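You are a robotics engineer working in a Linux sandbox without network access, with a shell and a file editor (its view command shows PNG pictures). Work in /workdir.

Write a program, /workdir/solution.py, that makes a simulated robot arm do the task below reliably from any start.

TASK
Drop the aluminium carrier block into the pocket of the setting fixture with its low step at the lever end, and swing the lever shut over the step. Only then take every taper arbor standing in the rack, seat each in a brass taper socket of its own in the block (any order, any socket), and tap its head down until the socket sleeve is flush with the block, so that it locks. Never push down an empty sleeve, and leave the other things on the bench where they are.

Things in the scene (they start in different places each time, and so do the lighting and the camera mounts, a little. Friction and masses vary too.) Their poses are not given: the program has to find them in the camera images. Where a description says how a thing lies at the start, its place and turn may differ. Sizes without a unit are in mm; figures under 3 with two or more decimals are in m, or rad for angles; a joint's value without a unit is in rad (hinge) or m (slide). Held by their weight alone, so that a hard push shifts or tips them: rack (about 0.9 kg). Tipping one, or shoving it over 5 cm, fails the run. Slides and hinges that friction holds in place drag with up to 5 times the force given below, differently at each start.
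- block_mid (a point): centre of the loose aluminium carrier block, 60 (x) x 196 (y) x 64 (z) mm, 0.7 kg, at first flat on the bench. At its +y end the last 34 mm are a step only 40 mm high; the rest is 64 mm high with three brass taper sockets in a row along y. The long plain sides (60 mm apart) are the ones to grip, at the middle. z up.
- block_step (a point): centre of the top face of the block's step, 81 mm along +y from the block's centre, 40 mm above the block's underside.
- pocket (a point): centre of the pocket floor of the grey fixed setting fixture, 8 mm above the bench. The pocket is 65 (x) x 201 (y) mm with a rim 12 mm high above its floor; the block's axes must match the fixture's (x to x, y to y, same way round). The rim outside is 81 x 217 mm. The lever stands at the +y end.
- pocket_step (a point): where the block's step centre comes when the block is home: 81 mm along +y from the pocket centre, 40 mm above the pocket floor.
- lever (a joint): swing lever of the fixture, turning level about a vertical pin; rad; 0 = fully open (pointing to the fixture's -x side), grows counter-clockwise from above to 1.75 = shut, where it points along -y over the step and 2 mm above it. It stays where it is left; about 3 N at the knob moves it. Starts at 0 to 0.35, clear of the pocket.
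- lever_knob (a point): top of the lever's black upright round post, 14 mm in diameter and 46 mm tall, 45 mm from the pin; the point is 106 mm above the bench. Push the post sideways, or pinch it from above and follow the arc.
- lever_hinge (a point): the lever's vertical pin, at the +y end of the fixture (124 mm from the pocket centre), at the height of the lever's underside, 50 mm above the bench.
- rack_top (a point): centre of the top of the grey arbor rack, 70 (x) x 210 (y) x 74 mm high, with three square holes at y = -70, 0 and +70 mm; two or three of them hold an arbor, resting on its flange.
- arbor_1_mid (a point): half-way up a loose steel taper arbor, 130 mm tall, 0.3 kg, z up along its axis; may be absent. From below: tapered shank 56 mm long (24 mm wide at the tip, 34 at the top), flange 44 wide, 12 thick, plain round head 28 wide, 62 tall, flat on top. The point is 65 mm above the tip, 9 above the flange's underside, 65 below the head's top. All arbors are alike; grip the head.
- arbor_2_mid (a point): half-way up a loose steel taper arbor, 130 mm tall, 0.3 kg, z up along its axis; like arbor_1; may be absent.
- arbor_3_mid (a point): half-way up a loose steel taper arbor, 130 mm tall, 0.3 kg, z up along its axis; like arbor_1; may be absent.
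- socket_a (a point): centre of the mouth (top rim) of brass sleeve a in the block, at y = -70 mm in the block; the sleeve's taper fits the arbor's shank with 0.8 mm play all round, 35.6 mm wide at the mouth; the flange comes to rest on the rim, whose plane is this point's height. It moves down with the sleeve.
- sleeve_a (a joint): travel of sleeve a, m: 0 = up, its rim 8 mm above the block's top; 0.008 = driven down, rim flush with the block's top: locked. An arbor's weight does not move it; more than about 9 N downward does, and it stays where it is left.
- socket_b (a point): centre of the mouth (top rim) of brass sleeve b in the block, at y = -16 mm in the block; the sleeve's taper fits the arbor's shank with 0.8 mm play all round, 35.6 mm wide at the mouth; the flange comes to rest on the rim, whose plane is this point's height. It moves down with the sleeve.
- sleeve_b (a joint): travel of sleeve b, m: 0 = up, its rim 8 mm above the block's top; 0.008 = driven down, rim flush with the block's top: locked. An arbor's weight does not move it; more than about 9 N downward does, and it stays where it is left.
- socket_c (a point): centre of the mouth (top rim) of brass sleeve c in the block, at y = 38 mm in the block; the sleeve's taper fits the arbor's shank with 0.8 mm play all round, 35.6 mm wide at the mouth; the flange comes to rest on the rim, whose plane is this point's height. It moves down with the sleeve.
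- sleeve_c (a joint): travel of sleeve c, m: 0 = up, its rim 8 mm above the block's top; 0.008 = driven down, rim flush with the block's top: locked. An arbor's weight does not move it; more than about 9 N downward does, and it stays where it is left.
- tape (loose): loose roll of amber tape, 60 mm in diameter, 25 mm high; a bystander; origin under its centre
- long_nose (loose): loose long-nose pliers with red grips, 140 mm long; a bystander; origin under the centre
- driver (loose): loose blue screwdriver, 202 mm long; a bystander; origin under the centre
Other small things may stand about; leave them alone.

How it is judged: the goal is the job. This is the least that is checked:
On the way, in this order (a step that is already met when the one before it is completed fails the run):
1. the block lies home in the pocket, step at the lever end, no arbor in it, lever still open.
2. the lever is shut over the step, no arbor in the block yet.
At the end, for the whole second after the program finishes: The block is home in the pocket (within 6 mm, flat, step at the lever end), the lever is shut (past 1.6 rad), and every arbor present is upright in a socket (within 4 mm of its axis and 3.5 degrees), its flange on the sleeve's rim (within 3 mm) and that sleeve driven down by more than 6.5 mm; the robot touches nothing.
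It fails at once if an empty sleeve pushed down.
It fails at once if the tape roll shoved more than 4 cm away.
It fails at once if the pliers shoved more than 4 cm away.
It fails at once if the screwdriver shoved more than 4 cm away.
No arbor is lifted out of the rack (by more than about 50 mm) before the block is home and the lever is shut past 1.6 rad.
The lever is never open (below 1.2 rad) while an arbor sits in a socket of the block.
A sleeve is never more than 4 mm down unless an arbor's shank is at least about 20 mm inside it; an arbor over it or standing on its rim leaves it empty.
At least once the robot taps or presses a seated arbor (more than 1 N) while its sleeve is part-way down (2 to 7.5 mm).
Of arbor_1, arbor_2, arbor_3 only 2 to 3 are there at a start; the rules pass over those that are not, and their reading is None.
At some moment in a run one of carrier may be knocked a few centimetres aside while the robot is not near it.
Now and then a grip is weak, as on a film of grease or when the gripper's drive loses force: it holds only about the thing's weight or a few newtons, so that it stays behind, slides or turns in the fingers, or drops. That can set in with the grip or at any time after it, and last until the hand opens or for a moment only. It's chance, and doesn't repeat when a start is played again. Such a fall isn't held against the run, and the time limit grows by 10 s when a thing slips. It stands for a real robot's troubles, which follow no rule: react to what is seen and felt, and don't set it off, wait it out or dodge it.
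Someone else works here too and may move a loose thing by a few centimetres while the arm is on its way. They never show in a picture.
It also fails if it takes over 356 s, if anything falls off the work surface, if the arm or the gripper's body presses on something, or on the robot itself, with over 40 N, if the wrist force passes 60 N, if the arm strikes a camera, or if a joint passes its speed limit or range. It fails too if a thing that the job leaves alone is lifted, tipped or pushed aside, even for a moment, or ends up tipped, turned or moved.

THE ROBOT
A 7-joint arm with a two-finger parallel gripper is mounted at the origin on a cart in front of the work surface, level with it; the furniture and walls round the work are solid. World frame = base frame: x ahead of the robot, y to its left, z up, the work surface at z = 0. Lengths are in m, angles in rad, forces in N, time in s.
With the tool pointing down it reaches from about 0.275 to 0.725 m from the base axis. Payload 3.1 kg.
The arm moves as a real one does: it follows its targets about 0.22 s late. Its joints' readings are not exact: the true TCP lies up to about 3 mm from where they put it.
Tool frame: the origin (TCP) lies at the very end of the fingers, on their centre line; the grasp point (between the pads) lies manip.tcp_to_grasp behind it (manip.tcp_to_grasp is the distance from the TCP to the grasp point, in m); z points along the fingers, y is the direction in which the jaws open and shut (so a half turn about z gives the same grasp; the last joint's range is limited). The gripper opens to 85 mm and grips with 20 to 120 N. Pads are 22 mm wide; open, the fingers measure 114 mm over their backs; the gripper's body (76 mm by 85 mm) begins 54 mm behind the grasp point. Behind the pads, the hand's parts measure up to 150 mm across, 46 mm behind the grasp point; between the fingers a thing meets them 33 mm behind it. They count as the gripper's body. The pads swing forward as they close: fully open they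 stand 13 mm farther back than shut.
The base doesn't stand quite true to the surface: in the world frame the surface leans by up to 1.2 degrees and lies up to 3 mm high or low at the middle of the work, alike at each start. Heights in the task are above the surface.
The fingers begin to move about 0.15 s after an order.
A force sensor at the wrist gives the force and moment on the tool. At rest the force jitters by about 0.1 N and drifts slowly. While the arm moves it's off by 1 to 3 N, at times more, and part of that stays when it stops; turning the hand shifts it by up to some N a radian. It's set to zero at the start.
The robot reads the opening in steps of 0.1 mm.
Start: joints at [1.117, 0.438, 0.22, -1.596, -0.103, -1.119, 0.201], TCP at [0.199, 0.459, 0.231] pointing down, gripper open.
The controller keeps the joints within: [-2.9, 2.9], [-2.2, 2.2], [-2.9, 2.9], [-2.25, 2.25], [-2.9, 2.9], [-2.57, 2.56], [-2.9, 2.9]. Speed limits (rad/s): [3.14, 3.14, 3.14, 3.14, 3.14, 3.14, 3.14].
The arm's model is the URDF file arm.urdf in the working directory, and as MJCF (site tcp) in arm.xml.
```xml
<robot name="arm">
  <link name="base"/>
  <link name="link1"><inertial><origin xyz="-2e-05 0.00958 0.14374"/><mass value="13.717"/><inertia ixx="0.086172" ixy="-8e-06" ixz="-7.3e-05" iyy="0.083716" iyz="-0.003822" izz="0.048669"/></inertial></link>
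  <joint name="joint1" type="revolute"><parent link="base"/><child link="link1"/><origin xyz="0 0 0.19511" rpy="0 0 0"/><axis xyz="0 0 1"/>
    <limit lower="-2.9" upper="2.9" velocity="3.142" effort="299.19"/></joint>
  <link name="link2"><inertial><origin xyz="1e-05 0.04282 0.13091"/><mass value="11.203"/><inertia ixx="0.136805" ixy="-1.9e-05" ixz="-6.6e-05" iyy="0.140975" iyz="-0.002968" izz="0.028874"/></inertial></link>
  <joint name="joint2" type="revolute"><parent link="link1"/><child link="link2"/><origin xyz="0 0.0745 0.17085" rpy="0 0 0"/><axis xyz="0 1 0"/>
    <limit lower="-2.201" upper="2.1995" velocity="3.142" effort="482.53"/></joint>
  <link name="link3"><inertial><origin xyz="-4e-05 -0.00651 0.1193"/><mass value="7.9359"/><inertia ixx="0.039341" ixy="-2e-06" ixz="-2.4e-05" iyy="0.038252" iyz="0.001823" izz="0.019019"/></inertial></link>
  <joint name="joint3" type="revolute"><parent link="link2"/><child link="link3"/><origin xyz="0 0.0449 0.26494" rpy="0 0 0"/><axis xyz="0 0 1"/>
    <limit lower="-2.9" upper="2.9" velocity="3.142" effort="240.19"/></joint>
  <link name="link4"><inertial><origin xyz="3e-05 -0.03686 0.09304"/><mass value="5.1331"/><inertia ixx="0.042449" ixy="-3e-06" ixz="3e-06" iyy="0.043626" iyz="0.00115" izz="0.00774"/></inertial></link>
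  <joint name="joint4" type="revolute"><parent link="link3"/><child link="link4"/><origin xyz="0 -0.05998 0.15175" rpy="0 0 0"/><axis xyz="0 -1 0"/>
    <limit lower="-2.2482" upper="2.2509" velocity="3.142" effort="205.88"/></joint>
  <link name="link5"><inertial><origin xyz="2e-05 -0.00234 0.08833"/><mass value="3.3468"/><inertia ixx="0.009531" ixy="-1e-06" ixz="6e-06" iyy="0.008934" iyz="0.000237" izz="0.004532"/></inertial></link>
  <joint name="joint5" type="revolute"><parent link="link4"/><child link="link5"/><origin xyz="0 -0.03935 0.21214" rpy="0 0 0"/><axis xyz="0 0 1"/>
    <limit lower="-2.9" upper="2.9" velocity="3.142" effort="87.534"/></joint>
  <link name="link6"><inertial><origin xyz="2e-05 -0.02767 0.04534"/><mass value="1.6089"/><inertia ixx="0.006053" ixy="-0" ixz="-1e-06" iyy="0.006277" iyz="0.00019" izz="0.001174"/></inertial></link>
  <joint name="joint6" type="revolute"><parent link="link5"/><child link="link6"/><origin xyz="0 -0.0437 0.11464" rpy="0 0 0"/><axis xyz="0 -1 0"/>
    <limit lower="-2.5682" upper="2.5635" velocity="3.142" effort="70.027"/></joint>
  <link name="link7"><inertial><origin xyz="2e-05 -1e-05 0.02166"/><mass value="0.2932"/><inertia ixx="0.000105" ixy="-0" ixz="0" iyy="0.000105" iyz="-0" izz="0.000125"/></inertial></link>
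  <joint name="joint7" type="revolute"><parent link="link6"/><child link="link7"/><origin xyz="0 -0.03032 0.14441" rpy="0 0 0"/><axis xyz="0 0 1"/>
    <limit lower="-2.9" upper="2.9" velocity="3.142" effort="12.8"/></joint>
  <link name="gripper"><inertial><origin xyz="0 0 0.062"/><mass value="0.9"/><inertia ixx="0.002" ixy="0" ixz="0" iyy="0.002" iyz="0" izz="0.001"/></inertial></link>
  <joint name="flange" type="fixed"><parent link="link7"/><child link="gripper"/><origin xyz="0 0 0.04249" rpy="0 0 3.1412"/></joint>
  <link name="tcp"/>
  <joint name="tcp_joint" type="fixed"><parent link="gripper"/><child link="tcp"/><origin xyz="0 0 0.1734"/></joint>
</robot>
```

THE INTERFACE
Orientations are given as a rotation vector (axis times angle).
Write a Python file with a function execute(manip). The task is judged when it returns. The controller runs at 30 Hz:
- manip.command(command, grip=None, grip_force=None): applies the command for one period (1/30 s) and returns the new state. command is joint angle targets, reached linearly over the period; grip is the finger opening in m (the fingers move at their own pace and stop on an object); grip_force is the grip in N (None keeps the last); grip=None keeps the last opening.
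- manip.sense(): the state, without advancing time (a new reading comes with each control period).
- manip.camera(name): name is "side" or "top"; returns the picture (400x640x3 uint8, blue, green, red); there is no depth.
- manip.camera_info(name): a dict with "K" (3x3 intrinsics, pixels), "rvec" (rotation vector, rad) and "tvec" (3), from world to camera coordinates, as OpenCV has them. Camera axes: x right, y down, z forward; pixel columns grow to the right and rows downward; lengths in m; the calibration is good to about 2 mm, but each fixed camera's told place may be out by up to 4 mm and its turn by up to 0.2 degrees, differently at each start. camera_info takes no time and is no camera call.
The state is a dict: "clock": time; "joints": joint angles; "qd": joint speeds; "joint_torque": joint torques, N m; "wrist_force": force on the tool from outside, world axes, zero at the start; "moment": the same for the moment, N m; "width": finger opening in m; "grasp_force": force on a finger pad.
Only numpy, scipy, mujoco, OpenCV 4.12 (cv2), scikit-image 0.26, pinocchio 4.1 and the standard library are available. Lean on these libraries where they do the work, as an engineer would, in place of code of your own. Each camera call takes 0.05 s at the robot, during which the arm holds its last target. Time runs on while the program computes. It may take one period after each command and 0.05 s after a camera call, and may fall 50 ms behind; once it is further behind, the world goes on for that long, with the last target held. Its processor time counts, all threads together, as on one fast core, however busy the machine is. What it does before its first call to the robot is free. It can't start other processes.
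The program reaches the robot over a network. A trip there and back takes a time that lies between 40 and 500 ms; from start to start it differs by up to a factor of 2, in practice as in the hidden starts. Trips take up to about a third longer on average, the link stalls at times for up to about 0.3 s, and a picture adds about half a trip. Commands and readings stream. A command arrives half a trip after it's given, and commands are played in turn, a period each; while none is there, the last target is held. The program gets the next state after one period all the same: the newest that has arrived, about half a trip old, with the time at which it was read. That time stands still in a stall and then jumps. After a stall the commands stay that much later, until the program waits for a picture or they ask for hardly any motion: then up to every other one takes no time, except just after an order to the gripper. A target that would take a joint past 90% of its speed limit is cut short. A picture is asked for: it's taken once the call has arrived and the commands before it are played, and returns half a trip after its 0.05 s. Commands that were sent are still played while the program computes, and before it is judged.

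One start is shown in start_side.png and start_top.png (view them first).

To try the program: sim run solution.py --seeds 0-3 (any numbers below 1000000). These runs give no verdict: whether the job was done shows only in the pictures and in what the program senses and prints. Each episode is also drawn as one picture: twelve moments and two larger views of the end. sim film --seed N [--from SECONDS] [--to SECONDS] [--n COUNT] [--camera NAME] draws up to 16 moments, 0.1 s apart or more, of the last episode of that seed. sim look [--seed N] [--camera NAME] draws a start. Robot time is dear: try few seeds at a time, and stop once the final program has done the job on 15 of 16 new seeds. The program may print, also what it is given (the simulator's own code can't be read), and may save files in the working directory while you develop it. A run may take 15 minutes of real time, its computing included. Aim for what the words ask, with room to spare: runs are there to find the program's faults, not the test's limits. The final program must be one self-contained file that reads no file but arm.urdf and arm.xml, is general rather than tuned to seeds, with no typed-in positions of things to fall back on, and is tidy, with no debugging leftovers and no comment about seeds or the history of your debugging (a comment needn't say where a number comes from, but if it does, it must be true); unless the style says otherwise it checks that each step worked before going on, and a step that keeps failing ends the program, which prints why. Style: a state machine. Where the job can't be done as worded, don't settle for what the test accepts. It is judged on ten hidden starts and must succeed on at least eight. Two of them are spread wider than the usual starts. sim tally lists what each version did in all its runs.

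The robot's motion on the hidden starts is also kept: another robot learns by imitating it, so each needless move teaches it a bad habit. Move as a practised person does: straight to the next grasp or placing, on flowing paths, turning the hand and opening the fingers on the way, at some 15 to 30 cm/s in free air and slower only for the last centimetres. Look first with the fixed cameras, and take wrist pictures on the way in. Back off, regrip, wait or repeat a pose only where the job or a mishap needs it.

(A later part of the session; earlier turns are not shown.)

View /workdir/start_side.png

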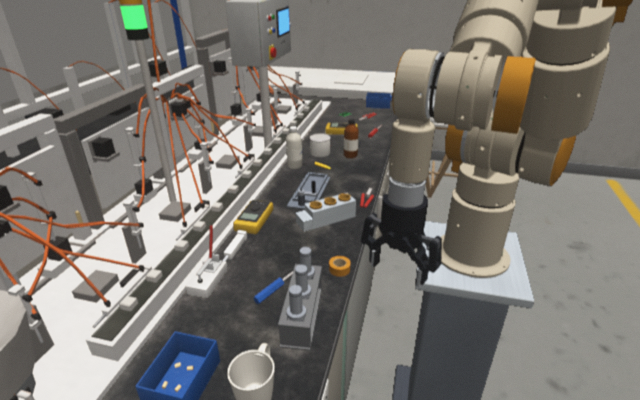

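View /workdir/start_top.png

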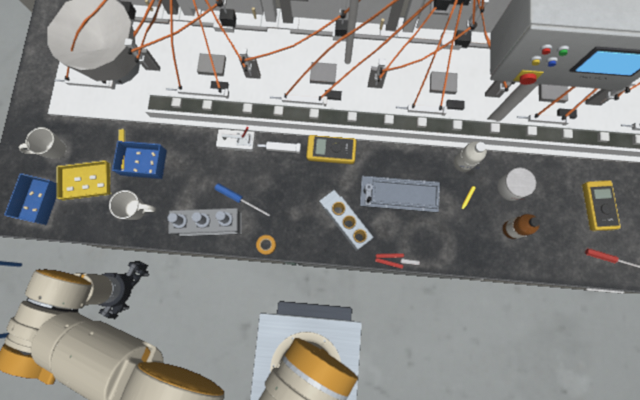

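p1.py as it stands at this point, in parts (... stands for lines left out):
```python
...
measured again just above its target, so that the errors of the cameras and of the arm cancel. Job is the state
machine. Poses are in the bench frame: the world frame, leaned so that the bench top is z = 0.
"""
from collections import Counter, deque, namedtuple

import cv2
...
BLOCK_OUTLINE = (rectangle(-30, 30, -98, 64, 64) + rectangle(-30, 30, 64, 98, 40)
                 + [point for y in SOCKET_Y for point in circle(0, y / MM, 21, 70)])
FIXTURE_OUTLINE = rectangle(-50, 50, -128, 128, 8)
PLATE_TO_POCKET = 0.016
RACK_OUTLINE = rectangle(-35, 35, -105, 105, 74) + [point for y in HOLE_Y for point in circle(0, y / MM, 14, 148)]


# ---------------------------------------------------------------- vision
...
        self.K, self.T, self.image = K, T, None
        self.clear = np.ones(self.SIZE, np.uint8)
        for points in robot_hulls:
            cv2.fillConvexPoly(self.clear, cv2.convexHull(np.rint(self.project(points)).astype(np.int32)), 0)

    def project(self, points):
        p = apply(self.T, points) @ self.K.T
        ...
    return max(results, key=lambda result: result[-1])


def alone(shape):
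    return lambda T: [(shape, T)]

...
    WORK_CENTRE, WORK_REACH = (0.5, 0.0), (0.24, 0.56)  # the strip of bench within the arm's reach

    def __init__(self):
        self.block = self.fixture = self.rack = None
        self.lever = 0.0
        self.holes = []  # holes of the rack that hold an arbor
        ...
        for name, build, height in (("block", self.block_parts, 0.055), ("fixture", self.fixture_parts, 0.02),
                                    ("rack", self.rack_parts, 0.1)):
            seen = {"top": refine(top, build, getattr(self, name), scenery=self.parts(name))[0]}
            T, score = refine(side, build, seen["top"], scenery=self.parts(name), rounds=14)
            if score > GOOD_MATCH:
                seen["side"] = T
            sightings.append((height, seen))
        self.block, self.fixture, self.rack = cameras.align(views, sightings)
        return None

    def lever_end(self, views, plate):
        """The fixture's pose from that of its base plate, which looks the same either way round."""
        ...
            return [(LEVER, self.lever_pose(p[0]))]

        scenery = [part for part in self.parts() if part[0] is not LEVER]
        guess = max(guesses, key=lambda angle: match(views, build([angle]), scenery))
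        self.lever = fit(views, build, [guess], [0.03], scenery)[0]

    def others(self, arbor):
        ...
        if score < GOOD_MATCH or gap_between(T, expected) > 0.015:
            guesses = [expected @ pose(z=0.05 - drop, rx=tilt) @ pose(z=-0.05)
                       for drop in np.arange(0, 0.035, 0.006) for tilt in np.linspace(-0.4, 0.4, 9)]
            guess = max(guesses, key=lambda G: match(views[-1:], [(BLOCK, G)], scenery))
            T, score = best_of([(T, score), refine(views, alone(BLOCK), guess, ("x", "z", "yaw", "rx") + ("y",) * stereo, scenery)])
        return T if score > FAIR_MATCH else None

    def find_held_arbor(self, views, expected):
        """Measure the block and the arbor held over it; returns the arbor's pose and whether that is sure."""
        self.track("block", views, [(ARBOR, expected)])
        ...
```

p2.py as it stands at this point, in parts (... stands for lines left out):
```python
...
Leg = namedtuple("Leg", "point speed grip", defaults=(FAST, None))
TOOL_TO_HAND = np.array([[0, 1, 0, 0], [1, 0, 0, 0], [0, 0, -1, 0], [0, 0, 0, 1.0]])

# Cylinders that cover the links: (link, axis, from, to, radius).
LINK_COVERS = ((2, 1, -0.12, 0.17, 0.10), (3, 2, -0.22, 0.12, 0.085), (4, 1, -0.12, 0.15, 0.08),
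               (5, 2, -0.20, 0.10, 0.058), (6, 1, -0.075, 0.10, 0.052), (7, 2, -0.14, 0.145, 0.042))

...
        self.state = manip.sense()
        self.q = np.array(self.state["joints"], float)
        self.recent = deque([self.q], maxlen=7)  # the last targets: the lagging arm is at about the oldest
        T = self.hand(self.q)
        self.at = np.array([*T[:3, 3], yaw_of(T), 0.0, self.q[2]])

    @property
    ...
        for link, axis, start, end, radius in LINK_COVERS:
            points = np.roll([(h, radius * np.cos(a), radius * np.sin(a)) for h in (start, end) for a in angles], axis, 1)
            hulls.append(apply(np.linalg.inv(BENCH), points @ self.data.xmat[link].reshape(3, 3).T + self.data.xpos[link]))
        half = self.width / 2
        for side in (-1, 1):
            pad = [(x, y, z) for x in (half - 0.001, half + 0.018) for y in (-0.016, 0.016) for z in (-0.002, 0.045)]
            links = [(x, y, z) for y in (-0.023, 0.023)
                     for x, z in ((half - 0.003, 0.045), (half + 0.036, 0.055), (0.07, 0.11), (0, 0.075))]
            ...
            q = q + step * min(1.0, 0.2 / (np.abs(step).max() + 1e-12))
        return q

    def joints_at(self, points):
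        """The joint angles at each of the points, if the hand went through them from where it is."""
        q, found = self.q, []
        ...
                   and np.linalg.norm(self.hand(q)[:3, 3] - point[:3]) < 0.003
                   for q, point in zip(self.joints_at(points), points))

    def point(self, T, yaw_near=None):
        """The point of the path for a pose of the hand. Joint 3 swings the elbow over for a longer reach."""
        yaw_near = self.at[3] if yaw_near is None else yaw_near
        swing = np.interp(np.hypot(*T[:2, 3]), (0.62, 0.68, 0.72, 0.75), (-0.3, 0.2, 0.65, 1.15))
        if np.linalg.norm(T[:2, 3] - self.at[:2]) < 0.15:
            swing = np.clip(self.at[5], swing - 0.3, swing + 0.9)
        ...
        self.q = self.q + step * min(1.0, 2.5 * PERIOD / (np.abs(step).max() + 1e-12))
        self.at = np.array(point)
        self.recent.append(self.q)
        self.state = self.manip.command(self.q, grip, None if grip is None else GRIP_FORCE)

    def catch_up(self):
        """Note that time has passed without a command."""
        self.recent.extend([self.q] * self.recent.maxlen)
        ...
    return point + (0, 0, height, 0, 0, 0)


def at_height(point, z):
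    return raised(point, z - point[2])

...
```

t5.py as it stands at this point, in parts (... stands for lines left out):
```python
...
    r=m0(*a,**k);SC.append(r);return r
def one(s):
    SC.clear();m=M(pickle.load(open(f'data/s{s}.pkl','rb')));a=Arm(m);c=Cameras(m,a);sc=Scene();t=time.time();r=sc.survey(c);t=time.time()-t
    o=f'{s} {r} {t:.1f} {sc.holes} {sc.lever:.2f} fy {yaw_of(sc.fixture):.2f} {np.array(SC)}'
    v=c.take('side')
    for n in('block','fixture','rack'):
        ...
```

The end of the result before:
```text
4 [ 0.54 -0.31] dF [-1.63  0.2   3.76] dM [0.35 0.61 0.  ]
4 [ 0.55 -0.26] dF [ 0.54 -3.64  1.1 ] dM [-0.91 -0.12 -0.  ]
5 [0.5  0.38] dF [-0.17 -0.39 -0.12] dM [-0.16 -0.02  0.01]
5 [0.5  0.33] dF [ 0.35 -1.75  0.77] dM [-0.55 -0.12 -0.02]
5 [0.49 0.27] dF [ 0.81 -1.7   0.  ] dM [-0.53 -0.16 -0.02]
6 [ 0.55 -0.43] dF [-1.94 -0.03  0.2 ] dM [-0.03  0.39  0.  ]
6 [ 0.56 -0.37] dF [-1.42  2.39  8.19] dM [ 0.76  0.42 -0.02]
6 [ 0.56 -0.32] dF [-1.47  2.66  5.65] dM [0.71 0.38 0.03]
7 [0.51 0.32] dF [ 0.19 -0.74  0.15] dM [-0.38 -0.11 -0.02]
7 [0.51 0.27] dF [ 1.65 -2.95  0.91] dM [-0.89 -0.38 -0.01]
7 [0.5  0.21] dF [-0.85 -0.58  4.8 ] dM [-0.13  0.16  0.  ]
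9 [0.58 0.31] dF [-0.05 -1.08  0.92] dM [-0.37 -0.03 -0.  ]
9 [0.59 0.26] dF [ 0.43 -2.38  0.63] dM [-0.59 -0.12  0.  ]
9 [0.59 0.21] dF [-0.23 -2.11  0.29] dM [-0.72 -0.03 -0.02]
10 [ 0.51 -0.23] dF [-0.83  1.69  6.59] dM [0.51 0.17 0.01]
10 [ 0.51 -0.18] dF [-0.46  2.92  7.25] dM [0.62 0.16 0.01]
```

```bash
cd /workdir; python - <<'E'
def sub(s,a,b):
    assert s.count(a)==1,(s.count(a),a)
    return s.replace(a,b)
s=open('p1.py').read()
s=sub(s,"TRIES = 4","TRIES = 5")
s=sub(s,'from collections','import copy\nfrom collections')
s=sub(s,'''            T, score = refine(side, build, seen["top"], scenery=self.parts(name), rounds=14)
''','''            guesses = [pose(x, y) @ seen["top"] for x in (-0.01, -0.005, 0, 0.005, 0.01) for y in (-0.01, 0, 0.01)]
            T, score = refine(side, build, best_guess(side, build, guesses), scenery=self.parts(name))
''')
s=sub(s,'''def alone(shape):''','''def best_guess(views, build, guesses, scenery=()):
    return max(guesses, key=lambda guess: match(views, build(guess), scenery))


def alone(shape):''')
s=sub(s,'''        guess = max(guesses, key=lambda angle: match(views, build([angle]), scenery))
        self.lever = fit(views, build, [guess], [0.03], scenery)[0]''','''        self.lever = fit(views, build, best_guess(views, build, np.c_[guesses], scenery), [0.03], scenery)[0]''')
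s=sub(s,"max(guesses, key=lambda G: match(views[-1:], [(BLOCK, G)], scenery))","best_guess(views[-1:], alone(BLOCK), guesses, scenery)")
s=sub(s,'''        self.block, self.fixture, self.rack = cameras.align(views, sightings)
''','''        self.block, self.fixture, self.rack = cameras.align(views, sightings)
        self.first_picture = views["top"].image
''')
s=sub(s,"self.block = self.fixture = self.rack = None","self.block = self.fixture = self.rack = self.first_picture = None")
s=sub(s,"PLATE_TO_POCKET = 0.016\n","PLATE_TO_POCKET = 0.016\nLYING_OUTLINE = rectangle(-14, 14, -74, 56, 20) + rectangle(-22, 22, -15, 3, 20)[:2]\n")
a=s.index("    def find_held_arbor")
s=s[:a]+'''    def find_held_arbor(self, views, expected, aslant):
        """Measure the block, and return the pose of the arbor held over it.

        An arbor gripped from straight above hangs upright, though it may have slid down in the fingers."""
        self.track("block", views, [(ARBOR, expected)])
        scenery = self.parts()
        stereo = len(views) > 1
        T, score = refine(views, alone(ARBOR), expected, ("x", "y") + ("z",) * stereo + ("rx",) * aslant, scenery)
        if not aslant and (score < GOOD_MATCH or gap_between(T, expected) > 0.007):
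            upright = pose(*expected[:3, 3])
            guess = best_guess(views[-1:], alone(ARBOR), [upright @ pose(z=z) for z in np.arange(-0.036, 0.012, 0.004)], scenery)
            T, score = refine(views, alone(ARBOR), guess, ("x", "z") + ("y",) * stereo, scenery)
            T[:3, :3] = expected[:3, :3]
        return T if score > FAIR_MATCH else expected

    def find_lying_arbor(self, views):
        """The pose (y up) of an arbor that lies where the bench has changed since the first picture, or None."""
        changes = copy.copy(views[0])
        changed = np.uint8(cv2.blur(np.abs(changes.image - self.first_picture).max(2), (3, 3)) > 18)
        for shape, T in self.block_parts(self.block) + self.rack_parts(self.rack):
            cv2.fillConvexPoly(changed, changes.hull(apply(T, shape.corners)), 0)
        changes.clear = changes.clear * cv2.dilate(changed, np.ones((7, 7), np.uint8))
        results = []
        for x, y, yaw in search([changes], LYING_OUTLINE, self.WORK_CENTRE, self.WORK_REACH, (0, 2 * np.pi), count=3):
            guesses = [pose(x, y, 0.022, yaw + turn, np.pi / 2 + dip) @ pose(z=shift)
                       for turn in (0, np.pi) for dip in (-0.15, 0, 0.15) for shift in (-0.018, -0.009, 0, 0.009)]
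            guess = best_guess(views, alone(ARBOR), guesses, self.parts())
            results.append(refine(views, alone(ARBOR), guess, ("x", "y", "z", "rx", "ry"), self.parts(), rounds=14))
        T, score = best_of(results)
        axis = T[:3, 2]
        return pose(*T[:3, 3], np.arctan2(axis[0], -axis[1]), np.arccos(axis[2])) if score > GOOD_MATCH else None


'''
s=sub(s,'''cv2.convexHull(np.rint(self.project(points)).astype(np.int32)), 0)
''','''self.hull(points), 0)

    def hull(self, points):
        return cv2.convexHull(np.rint(self.project(points)).astype(np.int32))
''')
open('p1.py','w').write(s)

s=open('p2.py').read()
s=sub(s,"        half = self.width / 2\n","        half, tip = self.width / 2, 0.013 * (self.width / WIDE_OPEN) ** 3 - 0.002\n")
s=sub(s,"for z in (-0.002, 0.045)]","for z in (tip, 0.045)]")
a=s.index("    def joints_at");b=s.index("    def point(")
s=s[:a]+'''    def rehearse(self, points):
        """Yield (point, joint angles) along the way from where the hand is through the points."""
        q = self.q
        for before, after in zip([self.at, *points], points):
            count = 2 + int(np.abs((after - before) * (15, 15, 15, 3, 8, 3)).max())
            for point in np.linspace(before, after, count)[1:]:
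                q = self.solve(point, q, 6)
                yield point, q

    def can_reach(self, points):
        """Whether the hand can go through the points within the joints' ranges and without a straight wrist."""
        return all((np.abs(q) < self.model.jnt_range[:, 1] - 0.08).all() and q[5] < -0.25
                   and np.linalg.norm(self.hand(q)[:3, 3] - point[:3]) < 0.003 for point, q in self.rehearse(points))

'''+s[b:]
s=sub(s,"np.interp(np.hypot(*T[:2, 3]),","np.interp(np.hypot(*apply(T, (0, 0, WRIST_HEIGHT))[:2]),")
s=sub(s,"\n# Cylinders that cover","WRIST_HEIGHT = 0.36\n\n# Cylinders that cover")
s=sub(s,'''def at_height(''','''def backed_off(point, distance):
    return np.r_[apply(pose(*point[:5]), (0, 0, distance)), point[3:]]


def at_height(''')
s=s.rstrip()+'''


def has_room(point, obstacles):
    """Whether the body of the tilted hand at a point stays clear of the obstacles."""
    centres = apply(pose(*point[:5]), [(x, 0, z) for x in (-0.025, 0.025) for z in (0.08, 0.12, 0.16, 0.2, 0.25)])
    return not any(np.hypot(x - cx, y - cy) < radius + 0.04 and top > cz - 0.045
                   for x, y, radius, top in obstacles for cx, cy, cz in centres)


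'''
open('p2.py','w').write(s)

s=open('p3.py').read()
s=sub(s,"arm.joints_at([stand])[-1]","list(arm.rehearse([stand]))[-1][1]")
s=sub(s,"        return pose(*-self.offset) @ pose(*self.arm.at[:5])",'''        """Where the cameras should see the hand."""
        return pose(*-self.offset) @ self.arm.hand(self.arm.state["joints"])''')
s=sub(s,"np.r_[apply(pose(*point[:5]), (0, 0, depth)), point[3:]]","backed_off(point, depth)")
s=sub(s,"SAFE_PUSH = 50  # N\n",'''SAFE_PUSH = 50  # N

# Grips on an arbor that lies with its y up: square to it, and aslant, so that the hand can stand it upright.
SQUARE_GRASP = pose(z=0.035, rx=-np.pi / 2) @ pose(z=-0.011)
SLANT_GRASP = pose(z=0.045, rx=-np.pi / 4) @ pose(z=-0.009)
SWUNG_LOAD = [(0, 0, 0.08, 0.1)]
''')
s=sub(s,'''        home = self.aim(scene.home @ self.grasp)
''','''        # If a second look hasn't helped, try to either side along the pocket, where the cameras judge worst.
        shift = (0, 0, 0.003, -0.003, 0)[self.setbacks["the block caught on the rim"]]
        home = self.aim(scene.home @ pose(y=shift) @ self.grasp)
''')
s=sub(s,'''yaw_of(self.scene.home)), place[3]
''','''yaw_of(self.scene.home)), place[3]
        if self.free_spot is None:
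            self.free_spot = self.scene.block[:2, 3]
''')
s=sub(s,'''        self.lever_checked = False

    def run''','''        self.arbor_turn = 0.0  # turn about its axis, from the block's frame, at which it is to be seated
        self.free_spot = None  # where the block lay
        self.lever_checked = False

    def run''')
s=sub(s,'''        self.grasp, self.place_yaw = pose(z=ARBOR_GRIP, yaw=seat[3] - yaw_of(self.scene.block)), seat[3]
        return self.carry_arbor
''','''        self.grasp, self.place_yaw = pose(z=ARBOR_GRIP), seat[3]
        return self.carry_arbor

    def seat_point(self, grasp, yaw):
        """The path point, with that yaw of the hand, that seats an arbor held in that grasp."""
        return self.aim(pose(*self.scene.in_socket(self.socket)[:3, 3], yaw - yaw_of(grasp)) @ grasp, yaw)

    @property
    def aslant(self):
        return bool(self.grasp[2, 2] < 0.9)
''')
s=sub(s,"        self.arbor_turn = 0.0  # turn about its axis, from the block's frame, at which it is to be seated\n","")
s=sub(s,"self.aim(scene.in_socket(self.socket) @ pose(z=ARBOR_HOVER) @ self.grasp, self.place_yaw)","raised(self.seat_point(self.grasp, self.place_yaw), ARBOR_HOVER)")
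s=sub(s,"Leg(clear, 0.2), *route(clear, hover, ARBOR_LOAD, scene.obstacles())]","Leg(clear, 0.2),\n                *route(clear, hover, SWUNG_LOAD if self.aslant else ARBOR_LOAD, scene.obstacles())]")
a=s.index("    def seat_arbor");b=s.index("    def tap_arbor")
s=s[:a]+'''    def enter_socket(self):
        """Line the arbor up and feel the way past the rim, which a tip that missed the mouth would push down."""
        arm, scene = self.arm, self.scene
        arm.settle(0.005)
        views = self.cameras.take_all([(ARBOR, self.seen_hand() @ np.linalg.inv(self.grasp))])
        held = scene.find_held_arbor(views, self.seen_hand() @ np.linalg.inv(self.grasp), self.aslant)
        if not arm.holds(HEAD_WIDTH):
            return self.retry("an arbor slipped from the fingers", self.find_arbor)
        if not scene.block_is_home():
            return self.retry("the block has left the pocket", self.enter_socket)
        self.seat = self.seat_point(relative(held, self.seen_hand()), self.place_yaw)
        self.seat[:3] += scene.block[:3, 1] * RETRY_SHIFTS[self.setbacks["an arbor caught on the rim"]] * 1.5
        mouth = raised(self.seat, SHANK)
        if self.carry([Leg(raised(mouth, 0.008), NEAR / 2), Leg(raised(mouth, 0.002), NEAR / 4)], HEAD_WIDTH):
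            if not self.set_down(mouth[2] - 0.006, 1.5 * CREEP):
                return self.seat_arbor
        if not arm.holds(HEAD_WIDTH):
            return self.retry("an arbor slipped from the fingers", self.find_arbor)
        arm.move([Leg(raised(arm.at, 0.02), NEAR)])
        return self.retry("an arbor caught on the rim", self.enter_socket)

    def seat_arbor(self):
        arm, seat = self.arm, self.seat
        if self.carry([Leg(raised(seat, 0.012), NEAR), Leg(raised(seat, 0.003), NEAR / 3)], HEAD_WIDTH):
            self.set_down(seat[2] - 0.0005, 1.5 * CREEP)
        if not arm.holds(HEAD_WIDTH):
            return self.retry("an arbor slipped from the fingers", self.find_arbor)
        if arm.at[2] - seat[2] > 0.025:
            return self.retry("an arbor jammed in its socket", self.carry_arbor)
        arm.let_go(HEAD_WIDTH + 0.016)
        self.scene.sleeves[self.socket] = 0.0
        return self.reach_head if self.aslant else self.tap_arbor

    def reach_head(self):
        """Bring the hand upright over an arbor that it didn't seat from straight above."""
        above = self.grips(self.scene.in_socket(self.socket) @ pose(z=HEAD_TOP + 0.02))
        self.travel(self.choose(([point] for point in above), "a socket")[0],
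                    first=[Leg(backed_off(self.arm.at, 0.08 if self.arm.at[2] < 0.16 else 0.0), NEAR)])
        return self.tap_arbor

'''+s[b:]
s=sub(s,'''            return self.seat_arbor
        if arm.holds(HEAD_WIDTH):''','''            return self.enter_socket
        if arm.holds(HEAD_WIDTH):''')
s=sub(s,'''        # If a second look hasn't helped, try to either side along the pocket, where the cameras judge worst.
        shift = (0, 0, 0.003, -0.003, 0)[self.setbacks["the block caught on the rim"]]
        home = self.aim(scene.home @ pose(y=shift) @ self.grasp)''','''        home = self.aim(scene.home @ pose(y=RETRY_SHIFTS[self.setbacks["the block caught on the rim"]]) @ self.grasp)''')
s=sub(s,"SAFE_PUSH = 50  # N\n","""SAFE_PUSH = 50  # N
# When a thing catches on a rim and a second look doesn't help: shifts along the row, where the cameras judge worst.
RETRY_SHIFTS = (0, 0, 0.003, -0.003, 0)
""")
s=sub(s,"        self.free_spot = None","        self.seat = None  # the path point that seats it\n        self.free_spot = None")
s=sub(s,'''something, or to floor."""
        arm = self.arm
        hanging = arm.force[2]
        if arm.creep_down(floor, speed, lambda: arm.force[2] - hanging > 3.5):
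            arm.send(at_height(arm.at, arm.position[2]))
''','''something, or to floor; returns whether it bears."""
        arm = self.arm
        hanging = min(np.median(arm.lifts), self.free_force[2])
        bears = arm.creep_down(floor, speed, lambda: arm.force[2] - hanging > 3.5)
        if bears:
            arm.send(at_height(arm.at, arm.position[2]))
        return bears
''')
a=s.index("    def find_arbor");b=s.index("    def finish")
s=s[:a]+'''    def find_arbor(self):
        """Look for a lost arbor: in the rack, in the block, or lying on the bench."""
        arm, scene = self.arm, self.scene
        arm.let_go(ARBOR_OPEN)
        arm.move([Leg(at_height(arm.at, max(arm.at[2], 0.18)))])
        for look in (lambda: [self.cameras.take("top"), self.cameras.take("side")],
                     lambda: self.stand_back(scene.WORK_CENTRE, (0.15, 0.45))):
            views = look()
            scene.track("rack", views)
            if scene.arbor_match(views, scene.in_hole(self.hole)) > GOOD_MATCH:
                scene.holes.append(self.hole)
                return self.reach_arbor
            for socket in set(range(3)) - set(scene.sleeves):
                if any(scene.arbor_match(views, scene.in_socket(socket) @ pose(z=-down)) > GOOD_MATCH for down in (0.002, 0.007)):
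                    self.socket, scene.sleeves[socket] = socket, 0.0
                    return self.reach_head
            self.fallen = scene.find_lying_arbor(views)
            if self.fallen is not None:
                return self.grip_fallen_arbor
        return self.retry("a lost arbor was not found", self.find_arbor)

    def fallen_plan(self, arbor):
        """Points for gripping a lying arbor aslant and for seating it in that grip, or None."""
        scene = self.scene
        obstacles = scene.obstacles()
        for grip in self.grips(arbor @ SLANT_GRASP)[:3]:
            if not (has_room(grip, obstacles) and self.arm.can_reach([grip])):
                continue
            grasp = relative(arbor, pose(*-self.offset) @ pose(*grip[:5]))
            # The side camera sees the arbor's lean best with the jaws along the row.
            along_row = grip[3] + wrap(yaw_of(scene.block) + np.pi / 2 - grip[3], np.pi)
            for turn in (0, 0.4, -0.4, 0.8, -0.8, 1.2, -1.2):
                for half_turns in (0, -1, 1):
                    seat = self.seat_point(grasp, along_row + turn + half_turns * np.pi)
                    if has_room(seat, obstacles) and self.arm.can_reach([grip, at_height(grip, 0.22), raised(seat, 0.13), seat]):
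                        return grip, seat, grasp
        return None

    def reach_fallen_arbor(self, grip):
        """Go near the grip and look again, as the arbor may have rolled; returns whether it lies as it did."""
        self.travel(backed_off(grip, 0.07), ARBOR_OPEN)
        views = self.cameras.take_all([(ARBOR, self.fallen)])
        T, score = refine(views, alone(ARBOR), self.fallen, ("x", "ry"), self.scene.parts(), rounds=4)
        return score > FAIR_MATCH and gap_between(T, self.fallen) < 0.006

    def grip_fallen_arbor(self):
        plan = self.fallen_plan(self.fallen)
        if plan is None:
            return self.retry("a fallen arbor lies awkwardly", self.turn_fallen_arbor)
        grip, seat, self.grasp = plan
        if not (self.reach_fallen_arbor(grip) and self.take_hold(grip, 0.05, HEAD_WIDTH)):
            return self.retry("the fingers missed a fallen arbor", self.find_arbor)
        self.place_yaw = seat[3]
        return self.carry_arbor

    def turn_fallen_arbor(self):
        """Lay the arbor where the block was, turned so that it can be gripped aslant."""
        arm = self.arm
        laid = (pose(*self.free_spot, 0.022, yaw_of(self.fallen) + turn, np.pi / 2)
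                for turn in sorted(np.arange(-3, 3.1, 0.5), key=abs))
        goal = next((T for T in laid if all(self.fallen_plan(T @ pose(ry=roll)) for roll in (-0.3, 0.3))), None)
        if goal is None:
            raise GiveUp("there is no room to stand a fallen arbor up")
        turn = wrap(yaw_of(goal) - yaw_of(self.fallen))
        place = self.aim(goal @ SQUARE_GRASP)
        grip, place = self.choose(([grip, np.r_[place[:3], grip[3] + turn, place[4:]]]
                                   for grip in self.grips(self.fallen @ SQUARE_GRASP)), "a fallen arbor")
        if self.reach_fallen_arbor(grip) and self.take_hold(grip, 0.05, HEAD_WIDTH):
            legs = route(raised(grip, 0.05), raised(place, 0.05), [(0, 0, 0.09, 0.015)], self.scene.obstacles())
            if self.carry([*legs, Leg(raised(place, 0.006), NEAR)], HEAD_WIDTH):
                self.set_down(place[2] - 0.006, CREEP)
        return self.find_arbor

'''+s[b:]
s=sub(s,"        self.free_spot = None","        self.fallen = None  # its pose, if it has fallen on the bench\n        self.free_spot = None")
s=sub(s,'''        print("   TAP", round(bottom*1e3,1), round(arm.position[2]*1e3,1), round(max(drags),1))\n''','')
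open('p3.py','w').write(s)
s=open('p2.py').read()
s=sub(s,'''        T = self.hand(self.q)
        self.at =''','''        self.lifts = deque(maxlen=9)  # the last readings of the upward force
        T = self.hand(self.q)
        self.at =''')
s=sub(s,"else GRIP_FORCE)\n","else GRIP_FORCE)\n        self.lifts.append(self.force[2])\n")
open('p2.py','w').write(s)
E
sed -i 's/{np.array(SC)}/{np.array(SC)[[-35,-18,-1]]}/' t5.py; OMP_NUM_THREADS=1 python t5.py 0 16
cat > inj.py <<'E'

# development only: let go of the first arbor on its way, to exercise the recovery
_cmd=_M.command;_n=[0]
def _command(s,q,g=None,f=None):
    if _cur[0]=='carry_arbor' and _n[0]>=0:
        _n[0]+=1
        if abs(s.job.arm.at[1]-s.job.scene.rack[1,3])>0.27: g,f=0.04,55;_n[0]=-1;s.job.scene.holes_left=1
    if _cur[0]=='reach_arbor' and _n[0]<0 and s.job.scene.sleeves: raise GiveUp('end of test')
    return _cmd(s,q,g,f)
_M.command=_command
E
time ./run.sh 8-11 inj.py
```

```text
0 None 1.8 [0, 2] 0.16 fy -0.22 [0.96 0.93 0.95][-0.2  0.1][0.  0.6][-0.4  0.5]
1 None 1.9 [0, 1, 2] 0.17 fy 0.20 [0.97 0.95 0.88][-0.   0.1][ 0.1 -0.1][ 0.1 -0.2]
2 None 1.5 [0, 1, 2] 0.30 fy -0.18 [0.95 0.94 0.89][0. 0.][0.1 1.1][-0.3  0. ]
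3 None 2.1 [0, 1, 2] 0.24 fy 0.04 [0.97 0.96 0.92][ 0.2 -0.4][ 0.1 -0. ][ 0.2 -1.2]
4 None 1.4 [1, 2] 0.18 fy -0.19 [0.95 0.97 0.93][-0.1  0.1][ 0.2 -0.3][-0.1 -0.2]
5 None 1.9 [0, 1, 2] 0.05 fy -0.10 [0.96 0.87 0.94][0.1 0.2][-0.1  0.2][0.1 0.2]
6 None 1.7 [0, 1, 2] 0.30 fy -0.06 [0.97 0.95 0.95][0. 0.][-0.2 -0.2][ 0.2 -0.1]
7 None 2.4 [0, 1, 2] 0.31 fy -0.12 [0.97 0.96 0.92][-0.1 -0. ][0.1 0.2][-0.1  0.1]
8 None 1.4 [0, 1] 0.05 fy 0.13 [0.97 0.93 0.96][ 0.1 -0.5][-0.1 -0.1][ 0.1 -0. ]
9 None 1.6 [0, 1, 2] 0.05 fy 0.12 [0.97 0.94 0.94][0.  0.2][-0.2  0.3][0.1 0.8]
10 None 1.7 [1, 2] 0.16 fy -0.16 [0.97 0.94 0.96][-0.   0.4][ 0.2 -0.4][-0.1  0. ]
11 None 2.0 [0, 1, 2] 0.31 fy -0.20 [0.94 0.94 0.92][0.3 0.3][ 0.5 -1.2][0.1 0. ]
12 None 2.0 [0, 1, 2] 0.21 fy -0.14 [0.96 0.97 0.95][ 0.  -0.1][ 0.1 -0.1][ 0.5 -0.6]
13 None 2.3 [0, 1, 2] 0.31 fy -0.10 [0.97 0.9  0.93][0.1 0.1][0.1 0.1][-0.  -0.3]
14 None 1.9 [0, 2] 0.22 fy 0.16 [0.97 0.94 0.95][-0.   0.2][ 0.1 -0.3][-0.3  0.5]
15 None 1.8 [0, 1, 2] 0.02 fy -0.20 [0.94 0.95 0.96][0.  0.2][-0.2  0.1][-0.1  0.1]
seed 8: ran (60.86 s, 4.54 s of it while the program computed)
  peaks (forces smoothed over 0.04 s; joint_speed as a share of its limit): {'wrist_N': 20.45, 'joint_speed': 0.79}; upsets: ['carrier was moved 16 mm at 3.7 s', 'carrier knocked at 27.4 s']
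  printed:
      0.0 survey Fmax 0 z 230.1 lever 0.05
          fit 1 xyyaw [-2.5 -0.6  0. ] [ 0.  -0.   0.2] 0.32
          fit 1 xyyaw [-12.4   1.5   0. ] [ 0.  -0.  -0.3] 0.97
          fit 1 xyyaw [1.6 0.1 0. ] [ 0.  -0.   0.8] 0.97
          fit 1 xyyaw [3.1 4.1 0. ] [ 0.  -0.  -1.7] 0.63
      0.4 reach_block Fmax 5 z 96.0 lever 0.05
      4.4 grip_block Fmax 19 z 31.0 lever 0.05
      6.4 carry_block Fmax 14 z 74.0 lever 0.05
          fit 1 xyyawrx [-0.4  0.2 -0. ] [-0.2 -0.   0.4] 0.95
      8.9 place_block Fmax 19 z 40.2 lever 0.05
          fit 1 xyyaw [ 0.8 -2.3  0. ] [0. 0. 0.] 0.95
      13.5 reach_lever Fmax 4 z 126.0 lever 0.05
      15.6 shut_lever Fmax 17 z 90.0 lever 1.75
          fit 2 xyyaw [ 0.1 -0.1  0. ] [ 0.  0. -0.] 0.95
      18.9 reach_arbor Fmax 4 z 170.0 lever 1.75
      21.9 grip_arbor Fmax 13 z 108.0 lever 1.75
    25.8 s: an arbor slipped from the fingers.
      23.8 carry_arbor Fmax 7 z 209.9 lever 1.75
          fit 2 xyyaw [-2.5 -0.4  0. ] [ 0.   0.  -1.8] 0.96
          fit 2 xy [ 1.6 -0.   0. ] [ 0.  0. -0.] 0.48
          fit 2 xy [-0.7  0.7  0. ] [0. 0. 0.] 0.70
          fit 2 xy [-0.1 -0.5  0. ] [0. 0. 0.] 0.72
          fit 2 xy [-0.3  0.2  0. ] [0. 0. 0.] 0.66
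          fit 2 xy [ 0.  -0.4  0. ] [0. 0. 0.] 0.69
          fit 2 xy [-0.3  0.1  0. ] [0. 0. 0.] 0.68
          fit 2 xy [-0.1 -0.   0. ] [0. 0. 0.] 0.71
          fit 2 xyzrxry [ 5.6 -5.  -2.5] [-1.2 -5.3 -0. ] 0.96
          fit 2 xyzrxry [-0.7  0.9 -2. ] [0.7 0.7 0. ] 0.97
          fit 2 xyzrxry [ -8.3 -27.    2.1] [-3.8  5.8  0. ] 0.74
      25.8 find_arbor Fmax 3 z 209.9 lever 1.75
    27.1 s: a fallen arbor lies awkwardly.
      27.1 grip_fallen_arbor Fmax 2 z 209.9 lever 1.75
          fit 1 xry [0. 0. 0.] [-0.   0.2 -0. ] 0.97
      27.1 turn_fallen_arbor Fmax 6 z 15.7 lever 1.75
          fit 2 xyyaw [-0.  0.  0.] [ 0.  0. -0.] 0.96
          fit 2 xy [ 1.7 -0.1  0. ] [ 0.  0. -0.] 0.48
          fit 2 xy [-0.6  2.8  0. ] [0. 0. 0.] 0.56
          fit 2 xy [0.5 1.9 0. ] [0. 0. 0.] 0.61
          fit 2 xy [0.1 0.5 0. ] [0. 0. 0.] 0.52
          fit 2 xy [0.7 0.9 0. ] [0. 0. 0.] 0.62
          fit 2 xy [ 0.1 -0.2  0. ] [0. 0. 0.] 0.61
          fit 2 xy [0.2 0.3 0. ] [0. 0. 0.] 0.63
          fit 2 xyzrxry [ 1.3 -5.   3.6] [-4.2  5.4  0. ] 0.66
          fit 2 xyzrxry [-2.8 -2.1 -1.8] [ 1.5  2.8 -0. ] 0.66
          fit 2 xyzrxry [ 0.6  4.4 -6.5] [2.  1.1 0. ] 0.71
          fit 2 xyyaw [-0. -0.  0.] [0. 0. 0.] 0.96
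          fit 2 xy [ 1.6 -0.   0. ] [0. 0. 0.] 0.48
          fit 2 xy [-0.8  2.6  0. ] [0. 0. 0.] 0.57
          fit 2 xy [0.1 1.8 0. ] [0. 0. 0.] 0.60
          fit 2 xy [-0.1  0.6  0. ] [0. 0. 0.] 0.55
          fit 2 xy [0.4 0.7 0. ] [0. 0. 0.] 0.61
          fit 2 xy [-0.2 -0.   0. ] [0. 0. 0.] 0.60
          fit 2 xy [-0.2  0.2  0. ] [0. 0. 0.] 0.61
          fit 2 xyzrxry [0.4 0.5 1.7] [0.3 0.5 0. ] 0.96
          fit 2 xyzrxry [ 0.1  0.5 -0.9] [ 0.2  0.4 -0. ] 0.96
          fit 2 xyzrxry [ 0.6 -6.9  1.5] [-5.   5.5 -0. ] 0.66
      33.3 find_arbor Fmax 11 z 220.0 lever 1.75
          fit 1 xry [0.4 0.  0. ] [0.  0.2 0. ] 0.97
      39.8 grip_fallen_arbor Fmax 5 z 15.9 lever 1.75
      45.3 carry_arbor Fmax 10 z 194.6 lever 1.75
          fit 1 xyyaw [1.4 3.  0. ] [ 0.   0.  -0.1] 0.94
          fit 1 xyrx [-0.6 -0.7  0. ] [ 0.8  0.  -0. ] 0.86
      49.8 enter_socket Fmax 6 z 168.7 lever 1.75
      52.2 seat_arbor Fmax 5 z 123.1 lever 1.75
      53.9 reach_head Fmax 7 z 174.0 lever 1.75
      56.1 tap_arbor Fmax 17 z 146.8 lever 1.75
    Stopped: end of test
    data/r_1799219271759791982.pkl
seed 9: stopped at 59.55 s: the program stopped with an error, or used up its computing time (59.55 s, 4.97 s of it while the program computed)
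  peaks (forces smoothed over 0.04 s; joint_speed as a share of its limit): {'wrist_N': 21.95, 'joint_speed': 0.8}; upsets: ['carrier was moved 22 mm at 3.3 s', 'carrier knocked at 47.0 s']
  printed:
    Traceback (most recent call last):
      File "/workdir/exp.py", line 1301, in execute
        n='data/r_%d.pkl'%_t.time_ns();_pk.dump((_L,_S),open(n,'wb'));print(n)
                                       ~~~~~~~~^^^^^^^^^^^^^^^^^^^^^^
    OSError: [Errno 27] File too large
      0.0 survey Fmax 0 z 230.1 lever 0.05
          fit 1 xyyaw [-0.4 -0.7  0. ] [0.  0.  0.1] 0.51
          fit 1 xyyaw [-4.  -2.6  0. ] [0.  0.  1.7] 0.50
          fit 1 xyyaw [-1.8 -3.6  0. ] [0.  0.  0.9] 0.97
          fit 1 xyyaw [-0.6 -2.9  0. ] [0.  0.  1.5] 0.71
      0.4 reach_block Fmax 3 z 96.0 lever 0.05
      4.0 grip_block Fmax 7 z 31.0 lever 0.05
      6.0 carry_block Fmax 12 z 74.0 lever 0.05
          fit 2 xyyawrxz [ 1.2 -1.4 -1.1] [-0.5 -0.   0.4] 0.96
      7.7 place_block Fmax 10 z 39.6 lever 0.05
          fit 1 xyyaw [0.9 0.1 0. ] [ 0.   0.  -0.2] 0.96
      12.7 reach_lever Fmax 3 z 126.0 lever 0.05
      14.7 shut_lever Fmax 22 z 90.0 lever 1.75
          fit 2 xyyaw [0.1 0.6 0. ] [ 0.  0. -0.] 0.95
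      18.2 reach_arbor Fmax 5 z 170.0 lever 1.75
      21.9 grip_arbor Fmax 4 z 108.0 lever 1.75
    25.8 s: an arbor slipped from the fingers.
      23.8 carry_arbor Fmax 9 z 208.3 lever 1.75
          fit 2 xyyaw [-0.3  1.5  0. ] [0.  0.  0.1] 0.94
          fit 2 xy [ 0.8 -0.8  0. ] [ 0.  0. -0.] 0.40
          fit 2 xy [0.3 2.3 0. ] [ 0.  0. -0.] 0.45
          fit 2 xy [-0.1  2.   0. ] [ 0.  0. -0.] 0.63
          fit 2 xy [-0.1 -1.2  0. ] [ 0.  0. -0.] 0.45
          fit 2 xy [-0.2 -0.7  0. ] [ 0.  0. -0.] 0.54
          fit 2 xy [-0.4  0.1  0. ] [ 0.  0. -0.] 0.55
          fit 2 xy [-0.3  0.8  0. ] [ 0.  0. -0.] 0.60
          fit 2 xyzrxry [ 4.6 -0.4 -3.5] [10.7 -3.5 -0. ] 0.47
          fit 2 xyzrxry [-2.   0.4 -6.7] [-3.  -9.2 -0. ] 0.79
          fit 2 xyzrxry [ 18.9  15.2 -21.8] [ 10.1 -16.3   0. ] 0.31
          fit 2 xyyaw [-0.  0.  0.] [ 0.  0. -0.] 0.94
          fit 2 xy [ 1.1 -0.8  0. ] [ 0.  0. -0.] 0.39
          fit 2 xy [-0.3  0.1  0. ] [ 0.  0. -0.] 0.55
          fit 2 xy [0.2 0.6 0. ] [ 0.  0. -0.] 0.62
          fit 2 xy [-0.6 -0.3  0. ] [ 0.  0. -0.] 0.51
          fit 2 xy [-0.1  0.7  0. ] [ 0.  0. -0.] 0.57
          fit 2 xy [-0.5  0.1  0. ] [ 0.  0. -0.] 0.55
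          fit 2 xy [-0.3  0.7  0. ] [ 0.  0. -0.] 0.60
          fit 2 xyzrxry [0.8 0.9 0.1] [0.2 2.2 0. ] 0.94
          fit 2 xyzrxry [-0.4  0.2 -0.8] [ 1.2 -0.2 -0. ] 0.91
          fit 2 xyzrxry [-0.6 -0.1 21.3] [ 0.9 -0.4  0. ] 0.89
      25.8 find_arbor Fmax 3 z 220.0 lever 1.75
    31.8 s: a fallen arbor lies awkwardly.
      31.8 grip_fallen_arbor Fmax 1 z 220.0 lever 1.75
          fit 2 xry [0.4 0.  0. ] [-0.  -0.1 -0. ] 0.94
      31.8 turn_fallen_arbor Fmax 7 z 12.3 lever 1.75
          fit 2 xyyaw [-0. -0.  0.] [0. 0. 0.] 0.94
          fit 2 xy [ 0.9 -1.2  0. ] [ 0.  0. -0.] 0.39
          fit 2 xy [0.3 2.2 0. ] [ 0.  0. -0.] 0.44
          fit 2 xy [-0.1  2.   0. ] [ 0.  0. -0.] 0.63
          fit 2 xy [ 0.1 -0.6  0. ] [ 0.  0. -0.] 0.37
          fit 2 xy [-1.   2.6  0. ] [ 0.  0. -0.] 0.53
          fit 2 xy [ 0.1 -0.   0. ] [ 0.  0. -0.] 0.48
          fit 2 xy [-1.   2.3  0. ] [ 0.  0. -0.] 0.53
          fit 2 xyzrxry [3.7 0.5 4.1] [ 0.4  8.1 -0. ] 0.96
          fit 2 xyzrxry [ 5.4  5.3 20.1] [-8.4  4.8  0. ] 0.94
          fit 2 xyzrxry [-4.2  2.1 -7.4] [ 2.2  4.4 -0. ] 0.88
      39.9 find_arbor Fmax 13 z 180.0 lever 1.75
          fit 2 xry [ 0.4 -0.  -0. ] [-0.   0.2 -0. ] 0.96
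      41.9 grip_fallen_arbor Fmax 4 z 15.9 lever 1.75
      46.0 carry_arbor Fmax 7 z 194.6 lever 1.75
          fit 1 xyyaw [-3.1 -1.8  0. ] [0.  0.  0.5] 0.89
          fit 1 xyrx [ 0.1 -7.1  0. ] [-4.3 -0.   0. ] 0.95
      49.0 enter_socket Fmax 6 z 168.6 lever 1.75
      52.1 seat_arbor Fmax 6 z 118.1 lever 1.75
      53.9 reach_head Fmax 5 z 174.0 lever 1.75
      55.9 tap_arbor Fmax 16 z 146.0 lever 1.75
    Stopped: end of test
seed 10: stopped at 43.68 s: the force at the wrist passed 60 N (43.68 s, 3.59 s of it while the program computed)
  peaks (forces smoothed over 0.04 s; joint_speed as a share of its limit): {'wrist_N': 63.12, 'joint_speed': 0.79}
  printed:
      0.0 survey Fmax 0 z 230.1 lever 0.16
          fit 1 xyyaw [ 0.3 -0.3  0. ] [ 0.  -0.   0.1] 0.98
      0.4 reach_block Fmax 3 z 96.0 lever 0.16
      3.9 grip_block Fmax 33 z 31.0 lever 0.16
      5.7 carry_block Fmax 14 z 74.0 lever 0.16
          fit 1 xyyawrx [-0.8  8.4  0. ] [-0.8 -0.   0.6] 0.96
      8.4 place_block Fmax 11 z 42.1 lever 0.16
          fit 1 xyyaw [ 0.6 -1.2  0. ] [ 0.   0.  -0.2] 0.95
      12.6 reach_lever Fmax 4 z 126.0 lever 0.16
      14.6 shut_lever Fmax 20 z 90.0 lever 1.75
          fit 2 xyyaw [0.  0.1 0. ] [0. 0. 0.] 0.96
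      17.9 reach_arbor Fmax 5 z 170.0 lever 1.75
      20.9 grip_arbor Fmax 7 z 108.0 lever 1.75
    25.0 s: an arbor slipped from the fingers.
      22.7 carry_arbor Fmax 8 z 213.4 lever 1.75
          fit 2 xyyaw [-2.1  0.   0. ] [ 0.   0.  -0.2] 0.96
          fit 2 xy [-0.3  2.7  0. ] [0. 0. 0.] 0.50
          fit 2 xy [ 0.  -0.2  0. ] [ 0.  0. -0.] 0.64
          fit 2 xy [ 0.5 -0.   0. ] [ 0.  0. -0.] 0.65
          fit 2 xy [0.  0.5 0. ] [ 0.  0. -0.] 0.56
          fit 2 xy [0.  0.6 0. ] [ 0.  0. -0.] 0.61
          fit 2 xy [-1.   0.5  0. ] [ 0.  0. -0.] 0.63
          fit 2 xy [-0.8  0.3  0. ] [ 0.  0. -0.] 0.67
          fit 2 xyzrxry [-3.8  8.8 -6.5] [10.1  4.   0. ] 0.71
          fit 2 xyzrxry [1.6 4.5 7. ] [-6.9  2.  -0. ] 0.70
          fit 2 xyzrxry [-2.1  3.4  5.8] [-2.6 -3.  -0. ] 0.64
          fit 2 xyyaw [ 0. -0.  0.] [ 0.  0. -0.] 0.96
          fit 2 xy [-0.3  2.7  0. ] [ 0.  0. -0.] 0.49
          fit 2 xy [ 0.1 -0.2  0. ] [ 0.  0. -0.] 0.64
          fit 2 xy [ 0.5 -0.1  0. ] [ 0.  0. -0.] 0.64
          fit 2 xy [-0.2  0.4  0. ] [ 0.  0. -0.] 0.58
          fit 2 xy [0.  0.5 0. ] [ 0.  0. -0.] 0.62
          fit 2 xy [-0.9  0.6  0. ] [ 0.  0. -0.] 0.63
          fit 2 xy [-0.7  0.3  0. ] [ 0.  0. -0.] 0.68
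          fit 2 xyzrxry [-0.8  0.9 -4.2] [ 0.6 -0.2  0. ] 0.98
          fit 2 xyzrxry [-4.6  9.4 -5.7] [13.3  4.7  0. ] 0.69
          fit 2 xyzrxry [ 2.4  0.  16.6] [-0.5 -0.5 -0. ] 0.91
      25.0 find_arbor Fmax 3 z 220.0 lever 1.75
          fit 1 xry [-0.1  0.  -0. ] [ 0.   0.1 -0. ] 0.96
      31.0 grip_fallen_arbor Fmax 5 z 16.1 lever 1.75
      37.0 carry_arbor Fmax 7 z 194.6 lever 1.75
          fit 1 xyyaw [0.1 0.2 0. ] [0.  0.  0.3] 0.95
          fit 1 xyrx [-5.2 -3.5  0. ] [-0.1 -0.   0. ] 0.88
      40.1 enter_socket Fmax 5 z 168.6 lever 1.75
    data/r_1799219219466752309.pkl
seed 11: stopped at 38.84 s: the force at the wrist passed 60 N (38.84 s, 4.33 s of it while the program computed)
  peaks (forces smoothed over 0.04 s; joint_speed as a share of its limit): {'wrist_N': 61.27, 'joint_speed': 0.55}; upsets: ['carrier knocked at 30.2 s']
  printed:
      0.0 survey Fmax 0 z 230.1 lever 0.31
          fit 1 xyyaw [-0.2  0.4  0. ] [ 0.  -0.   0.2] 0.94
      0.4 reach_block Fmax 4 z 96.0 lever 0.31
      4.6 grip_block Fmax 31 z 31.0 lever 0.31
      6.3 carry_block Fmax 15 z 74.0 lever 0.31
          fit 1 xyyawrx [2.1 0.3 0. ] [-1.2 -0.   0.5] 0.91
      8.4 place_block Fmax 9 z 41.3 lever 0.31
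          fit 1 xyyaw [-0.3  0.1  0. ] [ 0.   0.  -0.3] 0.92
      12.6 reach_lever Fmax 3 z 126.0 lever 0.31
      14.5 shut_lever Fmax 21 z 90.0 lever 1.75
          fit 2 xyyaw [-0.  0.  0.] [ 0. -0.  0.] 0.93
      17.5 reach_arbor Fmax 3 z 170.0 lever 1.75
      20.6 grip_arbor Fmax 6 z 108.0 lever 1.75
    24.4 s: an arbor slipped from the fingers.
      22.4 carry_arbor Fmax 8 z 195.3 lever 1.75
          fit 2 xyyaw [2.5 1.  0. ] [ 0.  -0.  -1.6] 0.95
          fit 2 xy [-0.5 -0.6  0. ] [ 0. -0. -0.] 0.23
          fit 2 xy [-1.3 -0.2  0. ] [0. 0. 0.] 0.64
          fit 2 xy [-0.6 -0.7  0. ] [0. 0. 0.] 0.65
          fit 2 xy [-1.6  0.2  0. ] [0. 0. 0.] 0.68
          fit 2 xy [-0.  -0.6  0. ] [0. 0. 0.] 0.68
          fit 2 xy [-1.   0.4  0. ] [0. 0. 0.] 0.64
          fit 2 xy [ 0.2 -0.2  0. ] [0. 0. 0.] 0.68
          fit 2 xyzrxry [-4.2  5.1 -5.9] [13.6  6.9 -0. ] 0.64
          fit 2 xyzrxry [-2.8  0.2 -3.3] [ 3.8  2.5 -0. ] 0.95
          fit 2 xyzrxry [-3.2 -6.3 -4.5] [31.  -8.1 -0. ] 0.61
      24.4 find_arbor Fmax 2 z 195.3 lever 1.75
    25.6 s: a fallen arbor lies awkwardly.
      25.6 grip_fallen_arbor Fmax 1 z 195.3 lever 1.75
          fit 1 xry [-0.1  0.  -0. ] [-0.   0.6 -0. ] 0.96
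      25.6 turn_fallen_arbor Fmax 6 z 11.7 lever 1.75
          fit 2 xyyaw [0.1 0.1 0. ] [ 0. -0. -0.] 0.95
          fit 2 xy [-0.5 -0.7  0. ] [ 0. -0. -0.] 0.24
          fit 2 xy [-2.4  1.5  0. ] [0. 0. 0.] 0.64
          fit 2 xy [-1.8  1.4  0. ] [0. 0. 0.] 0.66
          fit 2 xy [-2.6  1.   0. ] [0. 0. 0.] 0.61
          fit 2 xy [-2.   1.1  0. ] [0. 0. 0.] 0.65
          fit 2 xy [-0.8  0.8  0. ] [0. 0. 0.] 0.54
          fit 2 xy [-1.2  1.6  0. ] [0. 0. 0.] 0.57
          fit 2 xyzrxry [-0.3  1.   0. ] [ 1.7 -4.3 -0. ] 0.44
          fit 2 xyzrxry [-14.9  25.9   7.4] [ 7.5  5.1 -0. ] 0.90
          fit 2 xyzrxry [  5.5 -10.9   2.3] [ 8.1  8.  -0. ] 0.91
      32.7 find_arbor Fmax 11 z 180.0 lever 1.75
    34.5 s: a fallen arbor lies awkwardly.
      34.5 grip_fallen_arbor Fmax 1 z 180.0 lever 1.75
          fit 1 xry [-0.4  0.  -0. ] [-0.   0.3  0. ] 0.91
    data/r_1799219208269280168.pkl
seed 8 drawn, picture: /workdir/pics/film_33_8.png
seed 9 drawn, picture: /workdir/pics/film_33_9.png
seed 10 drawn, picture: /workdir/pics/film_33_10.png
seed 11 drawn, picture: /workdir/pics/film_33_11.png
4 run
mv: cannot stat 'n='\''data/r_%d.pkl'\''%_t.time_ns();_pk.dump((_L,_S),open(n,'\''wb'\''));print(n)': No such file or directory

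real	3m9.681s
user	0m0.059s
sys	0m0.055s
```

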